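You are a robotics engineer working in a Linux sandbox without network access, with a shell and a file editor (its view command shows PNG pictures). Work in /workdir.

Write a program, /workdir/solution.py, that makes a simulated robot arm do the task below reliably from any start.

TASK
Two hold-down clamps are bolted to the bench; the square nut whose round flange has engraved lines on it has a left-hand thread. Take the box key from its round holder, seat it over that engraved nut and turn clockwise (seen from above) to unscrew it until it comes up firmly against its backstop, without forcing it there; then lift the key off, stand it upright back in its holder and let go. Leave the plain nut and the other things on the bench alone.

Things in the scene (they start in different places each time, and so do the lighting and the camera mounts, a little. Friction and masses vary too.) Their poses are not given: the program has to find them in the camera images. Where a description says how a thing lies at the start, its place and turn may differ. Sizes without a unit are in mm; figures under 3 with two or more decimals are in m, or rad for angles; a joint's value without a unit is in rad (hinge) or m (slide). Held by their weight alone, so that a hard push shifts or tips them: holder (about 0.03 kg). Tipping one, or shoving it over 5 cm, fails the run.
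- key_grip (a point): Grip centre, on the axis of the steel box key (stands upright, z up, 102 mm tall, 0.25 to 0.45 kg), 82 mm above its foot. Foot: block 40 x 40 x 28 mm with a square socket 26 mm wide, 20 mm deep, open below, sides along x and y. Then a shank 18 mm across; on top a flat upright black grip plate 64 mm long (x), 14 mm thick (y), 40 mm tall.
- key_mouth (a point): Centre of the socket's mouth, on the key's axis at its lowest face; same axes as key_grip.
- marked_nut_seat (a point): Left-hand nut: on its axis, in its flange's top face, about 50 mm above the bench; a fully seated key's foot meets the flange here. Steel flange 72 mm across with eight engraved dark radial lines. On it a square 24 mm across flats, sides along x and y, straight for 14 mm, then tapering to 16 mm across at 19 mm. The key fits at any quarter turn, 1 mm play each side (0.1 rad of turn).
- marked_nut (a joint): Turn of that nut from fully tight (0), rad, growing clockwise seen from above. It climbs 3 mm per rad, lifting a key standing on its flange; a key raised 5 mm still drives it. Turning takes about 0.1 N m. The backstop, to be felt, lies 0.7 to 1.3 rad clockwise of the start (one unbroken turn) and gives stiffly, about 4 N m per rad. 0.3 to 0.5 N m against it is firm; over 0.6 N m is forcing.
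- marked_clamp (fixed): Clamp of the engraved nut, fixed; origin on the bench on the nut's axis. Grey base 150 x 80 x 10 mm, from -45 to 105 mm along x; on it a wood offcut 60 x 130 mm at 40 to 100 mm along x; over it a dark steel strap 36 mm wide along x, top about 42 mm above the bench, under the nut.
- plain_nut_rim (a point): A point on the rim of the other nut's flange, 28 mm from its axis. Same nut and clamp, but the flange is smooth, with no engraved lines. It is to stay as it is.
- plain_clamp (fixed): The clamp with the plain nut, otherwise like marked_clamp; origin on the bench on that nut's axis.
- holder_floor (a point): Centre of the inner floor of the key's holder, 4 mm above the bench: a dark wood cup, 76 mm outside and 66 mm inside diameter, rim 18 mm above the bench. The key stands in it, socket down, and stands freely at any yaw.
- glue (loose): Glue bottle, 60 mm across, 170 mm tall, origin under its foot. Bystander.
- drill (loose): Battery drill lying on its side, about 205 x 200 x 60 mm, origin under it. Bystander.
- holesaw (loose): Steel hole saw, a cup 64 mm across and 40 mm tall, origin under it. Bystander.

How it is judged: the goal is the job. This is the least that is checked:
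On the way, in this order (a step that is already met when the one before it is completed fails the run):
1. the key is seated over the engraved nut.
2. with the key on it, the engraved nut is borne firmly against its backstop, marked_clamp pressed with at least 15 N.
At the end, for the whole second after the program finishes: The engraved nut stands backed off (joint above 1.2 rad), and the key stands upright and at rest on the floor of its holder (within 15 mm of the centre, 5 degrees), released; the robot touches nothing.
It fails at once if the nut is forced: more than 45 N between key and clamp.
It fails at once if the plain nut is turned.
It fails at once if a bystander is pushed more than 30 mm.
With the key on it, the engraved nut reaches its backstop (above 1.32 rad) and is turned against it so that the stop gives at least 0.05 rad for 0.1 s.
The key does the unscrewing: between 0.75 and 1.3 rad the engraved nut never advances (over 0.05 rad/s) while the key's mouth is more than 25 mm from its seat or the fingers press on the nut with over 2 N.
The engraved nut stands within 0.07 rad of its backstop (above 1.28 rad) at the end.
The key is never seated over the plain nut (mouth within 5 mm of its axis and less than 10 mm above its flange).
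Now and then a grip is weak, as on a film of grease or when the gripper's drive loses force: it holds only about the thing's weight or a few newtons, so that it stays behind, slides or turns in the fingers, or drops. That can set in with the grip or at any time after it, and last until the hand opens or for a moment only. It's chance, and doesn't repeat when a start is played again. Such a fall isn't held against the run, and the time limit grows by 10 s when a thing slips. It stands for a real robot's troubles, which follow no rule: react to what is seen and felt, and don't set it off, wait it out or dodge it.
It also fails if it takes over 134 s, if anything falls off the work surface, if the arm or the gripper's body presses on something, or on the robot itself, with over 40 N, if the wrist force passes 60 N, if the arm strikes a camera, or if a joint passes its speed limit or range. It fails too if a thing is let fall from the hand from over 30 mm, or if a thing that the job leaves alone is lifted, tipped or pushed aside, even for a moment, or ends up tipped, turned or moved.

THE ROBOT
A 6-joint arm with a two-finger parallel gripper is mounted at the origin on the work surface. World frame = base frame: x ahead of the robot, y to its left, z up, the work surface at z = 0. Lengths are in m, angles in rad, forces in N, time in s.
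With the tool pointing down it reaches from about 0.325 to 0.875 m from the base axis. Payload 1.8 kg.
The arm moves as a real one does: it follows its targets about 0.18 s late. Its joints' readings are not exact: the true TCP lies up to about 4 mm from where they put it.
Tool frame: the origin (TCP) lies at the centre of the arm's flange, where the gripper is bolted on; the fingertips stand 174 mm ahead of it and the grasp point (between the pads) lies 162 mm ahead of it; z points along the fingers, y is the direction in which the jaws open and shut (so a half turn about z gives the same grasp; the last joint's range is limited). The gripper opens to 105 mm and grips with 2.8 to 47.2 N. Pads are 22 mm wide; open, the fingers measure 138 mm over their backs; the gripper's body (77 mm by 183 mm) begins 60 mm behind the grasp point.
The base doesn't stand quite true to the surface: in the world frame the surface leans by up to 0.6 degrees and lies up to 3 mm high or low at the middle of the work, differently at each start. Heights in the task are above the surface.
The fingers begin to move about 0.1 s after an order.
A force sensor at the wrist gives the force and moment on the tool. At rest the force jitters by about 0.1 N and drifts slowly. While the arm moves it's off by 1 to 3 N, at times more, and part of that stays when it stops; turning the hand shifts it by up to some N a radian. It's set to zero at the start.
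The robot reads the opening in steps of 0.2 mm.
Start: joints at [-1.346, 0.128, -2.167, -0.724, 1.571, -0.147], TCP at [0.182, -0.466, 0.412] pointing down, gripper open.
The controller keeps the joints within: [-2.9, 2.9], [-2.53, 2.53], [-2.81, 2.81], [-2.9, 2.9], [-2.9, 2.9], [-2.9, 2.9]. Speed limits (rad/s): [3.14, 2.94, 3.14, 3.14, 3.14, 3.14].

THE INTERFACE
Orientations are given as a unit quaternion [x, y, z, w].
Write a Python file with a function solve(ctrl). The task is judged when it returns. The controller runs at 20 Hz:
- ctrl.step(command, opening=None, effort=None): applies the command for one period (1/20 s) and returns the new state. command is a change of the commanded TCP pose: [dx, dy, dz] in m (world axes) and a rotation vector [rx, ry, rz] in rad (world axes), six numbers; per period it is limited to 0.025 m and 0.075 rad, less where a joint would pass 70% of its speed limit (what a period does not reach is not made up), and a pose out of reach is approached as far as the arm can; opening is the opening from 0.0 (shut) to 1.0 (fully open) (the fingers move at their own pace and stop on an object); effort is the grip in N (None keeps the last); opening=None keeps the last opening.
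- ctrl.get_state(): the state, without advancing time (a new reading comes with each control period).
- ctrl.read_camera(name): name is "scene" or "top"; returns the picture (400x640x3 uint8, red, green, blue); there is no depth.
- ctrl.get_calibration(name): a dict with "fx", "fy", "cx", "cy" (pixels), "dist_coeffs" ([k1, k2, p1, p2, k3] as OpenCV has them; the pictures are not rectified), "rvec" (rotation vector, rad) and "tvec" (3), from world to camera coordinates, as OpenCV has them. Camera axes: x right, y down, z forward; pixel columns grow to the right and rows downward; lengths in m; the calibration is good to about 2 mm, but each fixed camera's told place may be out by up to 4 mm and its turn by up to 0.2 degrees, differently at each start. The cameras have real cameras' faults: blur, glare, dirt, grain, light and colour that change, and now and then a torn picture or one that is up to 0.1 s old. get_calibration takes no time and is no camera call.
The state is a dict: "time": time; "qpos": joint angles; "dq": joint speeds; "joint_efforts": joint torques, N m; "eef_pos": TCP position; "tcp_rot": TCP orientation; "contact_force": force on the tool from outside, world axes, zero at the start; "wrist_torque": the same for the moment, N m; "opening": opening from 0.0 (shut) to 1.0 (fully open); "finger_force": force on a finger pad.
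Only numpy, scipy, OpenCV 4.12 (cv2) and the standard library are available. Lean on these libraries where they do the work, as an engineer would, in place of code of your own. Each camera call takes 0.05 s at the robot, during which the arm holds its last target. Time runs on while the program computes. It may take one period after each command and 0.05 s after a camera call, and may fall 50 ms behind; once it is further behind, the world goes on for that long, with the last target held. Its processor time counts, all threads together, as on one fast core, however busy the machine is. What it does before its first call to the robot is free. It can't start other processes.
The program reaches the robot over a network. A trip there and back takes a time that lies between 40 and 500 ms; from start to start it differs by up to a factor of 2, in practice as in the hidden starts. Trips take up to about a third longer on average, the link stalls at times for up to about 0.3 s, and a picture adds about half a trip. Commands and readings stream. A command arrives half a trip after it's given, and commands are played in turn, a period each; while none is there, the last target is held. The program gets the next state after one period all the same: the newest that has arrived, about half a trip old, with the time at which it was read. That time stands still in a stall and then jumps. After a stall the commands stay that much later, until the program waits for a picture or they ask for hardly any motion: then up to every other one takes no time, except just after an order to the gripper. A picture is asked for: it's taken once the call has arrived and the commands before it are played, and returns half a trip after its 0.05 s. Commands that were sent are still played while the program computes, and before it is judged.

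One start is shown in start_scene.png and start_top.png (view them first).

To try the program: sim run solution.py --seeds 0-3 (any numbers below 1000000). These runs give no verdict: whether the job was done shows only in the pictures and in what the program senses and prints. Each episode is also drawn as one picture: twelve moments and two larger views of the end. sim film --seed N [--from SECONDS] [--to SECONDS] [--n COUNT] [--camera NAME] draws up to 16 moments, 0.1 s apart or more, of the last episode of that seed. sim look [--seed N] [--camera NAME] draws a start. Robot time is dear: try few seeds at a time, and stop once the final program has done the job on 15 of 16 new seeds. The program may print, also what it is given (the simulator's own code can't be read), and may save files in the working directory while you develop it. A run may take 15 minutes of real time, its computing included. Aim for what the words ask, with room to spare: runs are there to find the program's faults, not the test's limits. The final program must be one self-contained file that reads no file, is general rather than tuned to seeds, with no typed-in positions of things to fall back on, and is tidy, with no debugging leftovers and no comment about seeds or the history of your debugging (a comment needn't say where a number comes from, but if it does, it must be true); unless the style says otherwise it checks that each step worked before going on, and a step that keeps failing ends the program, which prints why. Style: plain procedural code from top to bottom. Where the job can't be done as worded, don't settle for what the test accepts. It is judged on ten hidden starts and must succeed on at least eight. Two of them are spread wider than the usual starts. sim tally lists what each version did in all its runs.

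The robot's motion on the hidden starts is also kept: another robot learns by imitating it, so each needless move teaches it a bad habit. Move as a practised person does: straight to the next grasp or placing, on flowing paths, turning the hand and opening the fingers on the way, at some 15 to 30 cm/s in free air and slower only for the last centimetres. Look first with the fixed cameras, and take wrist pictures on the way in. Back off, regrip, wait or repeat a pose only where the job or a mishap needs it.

View /workdir/start_scene.png

View /workdir/start_top.png

```bash
cd /workdir; ls -la; sim --help; sim run --help; sim look --help; sim film --help; nproc; python3 -c "import cv2,scipy,numpy;print(cv2.__version__,scipy.__version__,numpy.__version__)"; python3 -c "import matplotlib"
```

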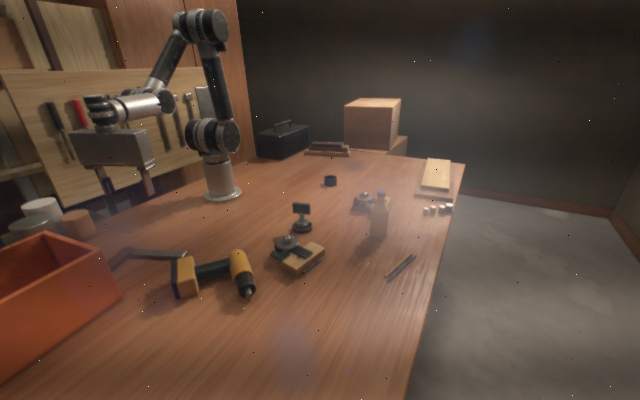

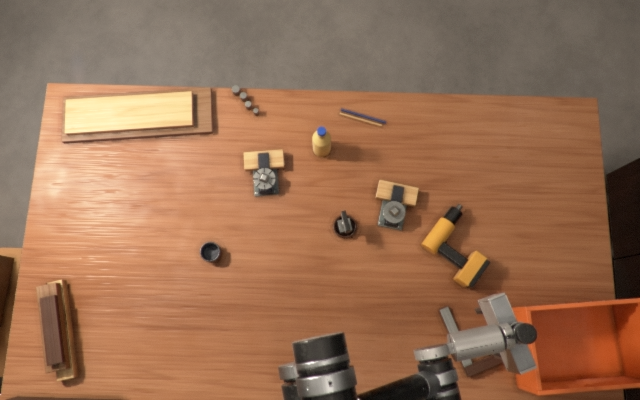

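```text
total 616
drwxr-xr-x  3 agent agent   4096 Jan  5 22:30 .
drwxr-xr-x 23 root  root    4096 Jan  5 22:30 ..
drwxr-xr-x  2 agent agent   4096 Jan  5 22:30 pics
-rw-r--r--  1 agent agent 297158 Jan  1  1970 start_scene.png
-rw-r--r--  1 agent agent 315584 Jan  1  1970 start_top.png
usage: sim [-h] {run,look,film,tally} ...

positional arguments:
  {run,look,film,tally}

options:
  -h, --help            show this help message and exit
usage: sim run [-h] [--seeds SEEDS] [--film] program

positional arguments:
  program

options:
  -h, --help     show this help message and exit
  --seeds SEEDS
  --film
usage: sim look [-h] [--seed SEED] [--camera CAMERA]

options:
  -h, --help       show this help message and exit
  --seed SEED
  --camera CAMERA
usage: sim film [-h] [--seed SEED] [--from START] [--to STOP] [--n N]
                [--camera CAMERA]

options:
  -h, --help       show this help message and exit
  --seed SEED
  --from START
  --to STOP
  --n N
  --camera CAMERA
4
4.12.0 1.16.1 2.3.5
Traceback (most recent call last):
  File "<string>", line 1, in <module>
    import matplotlib
ModuleNotFoundError: No module named 'matplotlib'
```

```bash
cd /workdir; mkdir -p data; cat > grab.py <<'E'
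import numpy as np, cv2, pickle, time, os
def solve(ctrl):
    s=ctrl.get_state(); print(s)
    d={'cal':{n:ctrl.get_calibration(n) for n in('top','scene')},'top':[],'scene':[],'s':s}
    print(d['cal'])
    for i in range(5):
        for n in('top','scene'):
            d[n].append(ctrl.read_camera(n)); print(n,ctrl.get_state()['time'],end=' ')
    k=len([f for f in os.listdir('/workdir/data') if f.endswith('pkl')])
    pickle.dump(d,open('/workdir/data/g_%.6f.pkl'%d['cal']['top']['tvec'][0],'wb'))
E
time sim run grab.py --seeds 0-3; sim look --seed 5; ls pics data
```

```text
seed 0: ran (6.75 s)
  peaks (forces smoothed over 0.04 s; joint_speed as a share of its limit): {'wrist_N': 0.01, 'joint_speed': 0.0}
  printed:
    {'time': 0.0, 'qpos': array([-1.34570014,  0.1288029 , -2.16788989, -0.72374074,  1.57080212,
           -0.14670412]), 'dq': array([ 0.00067444, -0.00040587, -0.00109028, -0.00024233, -0.00108337,
           -0.00023546]), 'joint_efforts': array([-3.93993088e-02, -1.66273935e+01,  1.26859084e+01, -3.29648121e+00,
           -5.86026350e-03,  4.97018182e-03]), 'eef_pos': array([ 0.18161271, -0.46563976,  0.41158522]), 'tcp_rot': array([ 8.25618475e-01, -5.64227765e-01, -7.89476769e-04, -7.33841228e-04]), 'contact_force': array([0., 0., 0.]), 'wrist_torque': array([-2.90738064e-05, -4.09077744e-04,  2.47455382e-04]), 'finger_force': 0.0, 'opening': 1.00083523158694}
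    {'top': {'fx': 507.7777777777778, 'fy': 507.7777777777778, 'cx': 325.94444444444446, 'cy': 210.83333333333331, 'dist_coeffs': array([-0.0038,  0.    ,  0.    ,  0.    ,  0.    ]), 'rvec': array([ 2.08395271, -2.1250447 ,  0.22281464]), 'tvec': array([-0.0176758 ,  0.54430168,  1.53897364])}, 'scene': {'fx': 280.5925925925926, 'fy': 280.5925925925926, 'cx': 319.5, 'cy': 199.5, 'dist_coeffs': array([ 0.003 , -0.0001,  0.    ,  0.    ,  0.    ]), 'rvec': array([ 1.99418003,  0.53303659, -0.31905315]), 'tvec': array([-0.45239117, -0.06239886,  1.32512598])}}
    top 0.3583 scene 0.9167 top 1.4167 scene 1.95 top 2.4333 scene 3.0167 top 3.5167 scene 4.0583 top 4.5917 scene 5.3083 
seed 1: ran (9.94 s)
  peaks (forces smoothed over 0.04 s; joint_speed as a share of its limit): {'wrist_N': 0.01, 'joint_speed': 0.0}
  printed:
    {'time': 0.0, 'qpos': array([-1.34570475,  0.12880834, -2.16789002, -0.72374289,  1.57079816,
           -0.14669888]), 'dq': array([-1.91063943e-04,  2.63446320e-04, -5.21308967e-04,  8.13706293e-05,
            1.36292533e-03,  1.49919839e-03]), 'joint_efforts': array([ 1.46481352e-01, -1.67302316e+01,  1.26544225e+01, -3.29108042e+00,
            1.58775811e-02,  1.17660683e-02]), 'eef_pos': array([ 0.18161057, -0.46564141,  0.41158291]), 'tcp_rot': array([ 8.25615693e-01, -5.64231833e-01, -7.92079251e-04, -7.33543965e-04]), 'contact_force': array([0., 0., 0.]), 'wrist_torque': array([0.00474144, 0.00316078, 0.00178663]), 'finger_force': 0.0, 'opening': 1.00083523158694}
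    {'top': {'fx': 507.7777777777778, 'fy': 507.7777777777778, 'cx': 325.94444444444446, 'cy': 210.83333333333331, 'dist_coeffs': array([-0.0038,  0.    ,  0.    ,  0.    ,  0.    ]), 'rvec': array([ 2.06953307, -2.14368745,  0.22194368]), 'tvec': array([0.00512005, 0.54279148, 1.56291738])}, 'scene': {'fx': 280.5925925925926, 'fy': 280.5925925925926, 'cx': 319.5, 'cy': 199.5, 'dist_coeffs': array([ 0.003 , -0.0001,  0.    ,  0.    ,  0.    ]), 'rvec': array([ 1.9586433 ,  0.51162811, -0.32525148]), 'tvec': array([-0.45747526, -0.04911216,  1.32477046])}}
    top 0.5833 scene 1.4583 top 2.3 scene 3.1333 top 4.0833 scene 4.9333 top 5.7833 scene 6.6917 top 7.5583 scene 8.3917 
seed 2: ran (6.83 s)
  peaks (forces smoothed over 0.04 s; joint_speed as a share of its limit): {'wrist_N': 0.01, 'joint_speed': 0.0}
  printed:
    {'time': 0.0, 'qpos': array([-1.34569383,  0.12880391, -2.16789181, -0.72374116,  1.57080152,
           -0.14669733]), 'dq': array([-0.00055054, -0.00062225,  0.00045458,  0.00050452,  0.00082871,
           -0.00129083]), 'joint_efforts': array([-8.00446724e-02, -1.66359740e+01,  1.26932887e+01, -3.29739786e+00,
           -6.62012575e-03, -9.21066803e-03]), 'eef_pos': array([ 0.18161555, -0.4656383 ,  0.41158396]), 'tcp_rot': array([ 8.25618339e-01, -5.64227963e-01, -7.90605879e-04, -7.34463730e-04]), 'contact_force': array([0., 0., 0.]), 'wrist_torque': array([-7.27865398e-05,  6.88828176e-04,  5.19440817e-04]), 'finger_force': 0.0, 'opening': 1.00083523158694}
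    {'top': {'fx': 507.7777777777778, 'fy': 507.7777777777778, 'cx': 325.94444444444446, 'cy': 210.83333333333331, 'dist_coeffs': array([-0.0038,  0.    ,  0.    ,  0.    ,  0.    ]), 'rvec': array([ 2.03096312, -2.17884935,  0.23787678]), 'tvec': array([0.01133174, 0.54747651, 1.55960396])}, 'scene': {'fx': 280.5925925925926, 'fy': 280.5925925925926, 'cx': 319.5, 'cy': 199.5, 'dist_coeffs': array([ 0.003 , -0.0001,  0.    ,  0.    ,  0.    ]), 'rvec': array([ 1.99610836,  0.52372997, -0.34528765]), 'tvec': array([-0.45288763, -0.06693259,  1.33007937])}}
    top 0.35 scene 0.875 top 1.4167 scene 2.0083 top 2.575 scene 3.1167 top 3.65 scene 4.1833 top 4.7333 scene 5.375 
seed 3: ran (6.73 s)
  peaks (forces smoothed over 0.04 s; joint_speed as a share of its limit): {'wrist_N': 0.01, 'joint_speed': 0.0}
  printed:
    {'time': 0.0, 'qpos': array([-1.34569268,  0.12880864, -2.16788991, -0.72374159,  1.57080948,
           -0.14669941]), 'dq': array([-0.00064705,  0.00078039,  0.00027308,  0.00173113, -0.00035069,
           -0.00076641]), 'joint_efforts': array([-1.73679660e-01, -2.56195402e+01,  1.26377663e+01, -3.27818926e+00,
           -6.94605808e-03, -2.03423370e-03]), 'eef_pos': array([ 0.18161666, -0.46563912,  0.41158255]), 'tcp_rot': array([ 8.25619245e-01, -5.64226635e-01, -7.88788235e-04, -7.38206124e-04]), 'contact_force': array([0., 0., 0.]), 'wrist_torque': array([-0.00373268,  0.00058464,  0.00284551]), 'finger_force': 0.0, 'opening': 1.00083523158694}
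    {'top': {'fx': 507.7777777777778, 'fy': 507.7777777777778, 'cx': 325.94444444444446, 'cy': 210.83333333333331, 'dist_coeffs': array([-0.0038,  0.    ,  0.    ,  0.    ,  0.    ]), 'rvec': array([ 2.1321606 , -2.08502698,  0.21036295]), 'tvec': array([-0.0136117 ,  0.52410014,  1.56428534])}, 'scene': {'fx': 280.5925925925926, 'fy': 280.5925925925926, 'cx': 319.5, 'cy': 199.5, 'dist_coeffs': array([ 0.003 , -0.0001,  0.    ,  0.    ,  0.    ]), 'rvec': array([ 1.99519095,  0.54125481, -0.3211956 ]), 'tvec': array([-0.45137534, -0.08321953,  1.33633048])}}
    top 0.3833 scene 0.8667 top 1.325 scene 1.9333 top 2.4833 scene 3.025 top 3.5917 scene 4.175 top 4.6917 scene 5.2833 
4 run
picture: /workdir/pics/look_1.png
data:
g_-0.013612.pkl
g_-0.017676.pkl
g_0.005120.pkl
g_0.011332.pkl

pics:
look_1.png

real	0m9.083s
user	0m0.019s
sys	0m0.010s
```

View /workdir/pics/look_1.png

```bash
cd /workdir; ls -lat data pics; python3 -c "
import cv2;print(cv2.imread('pics/look_1.png').shape)"; sim tally
```

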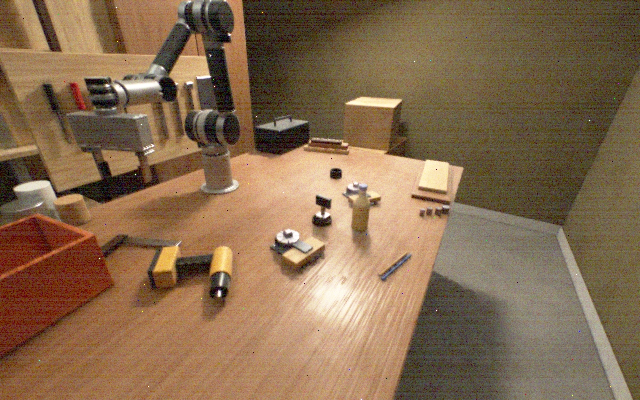

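```text
pics:
total 548
-rw-r--r-- 1 agent agent 549554 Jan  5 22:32 look_1.png
drwxr-xr-x 2 agent agent   4096 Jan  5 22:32 .
drwxr-xr-x 4 agent agent   4096 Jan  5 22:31 ..

data:
total 30024
-rw-r--r-- 1 agent agent 7681776 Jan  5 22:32 g_0.005120.pkl
drwxr-xr-x 2 agent agent    4096 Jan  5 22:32 .
-rw-r--r-- 1 agent agent 7681776 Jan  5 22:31 g_-0.013612.pkl
-rw-r--r-- 1 agent agent 7681776 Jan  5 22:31 g_0.011332.pkl
-rw-r--r-- 1 agent agent 7681776 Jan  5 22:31 g_-0.017676.pkl
drwxr-xr-x 4 agent agent    4096 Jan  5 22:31 ..
(400, 640, 3)
version 1, grab.py: 4 runs, on seeds 0-3; peak wrist force 0 N, highest fall 0 mm, largest shift of a thing to be left alone 0 mm
The program as it stands hasn't run.
```

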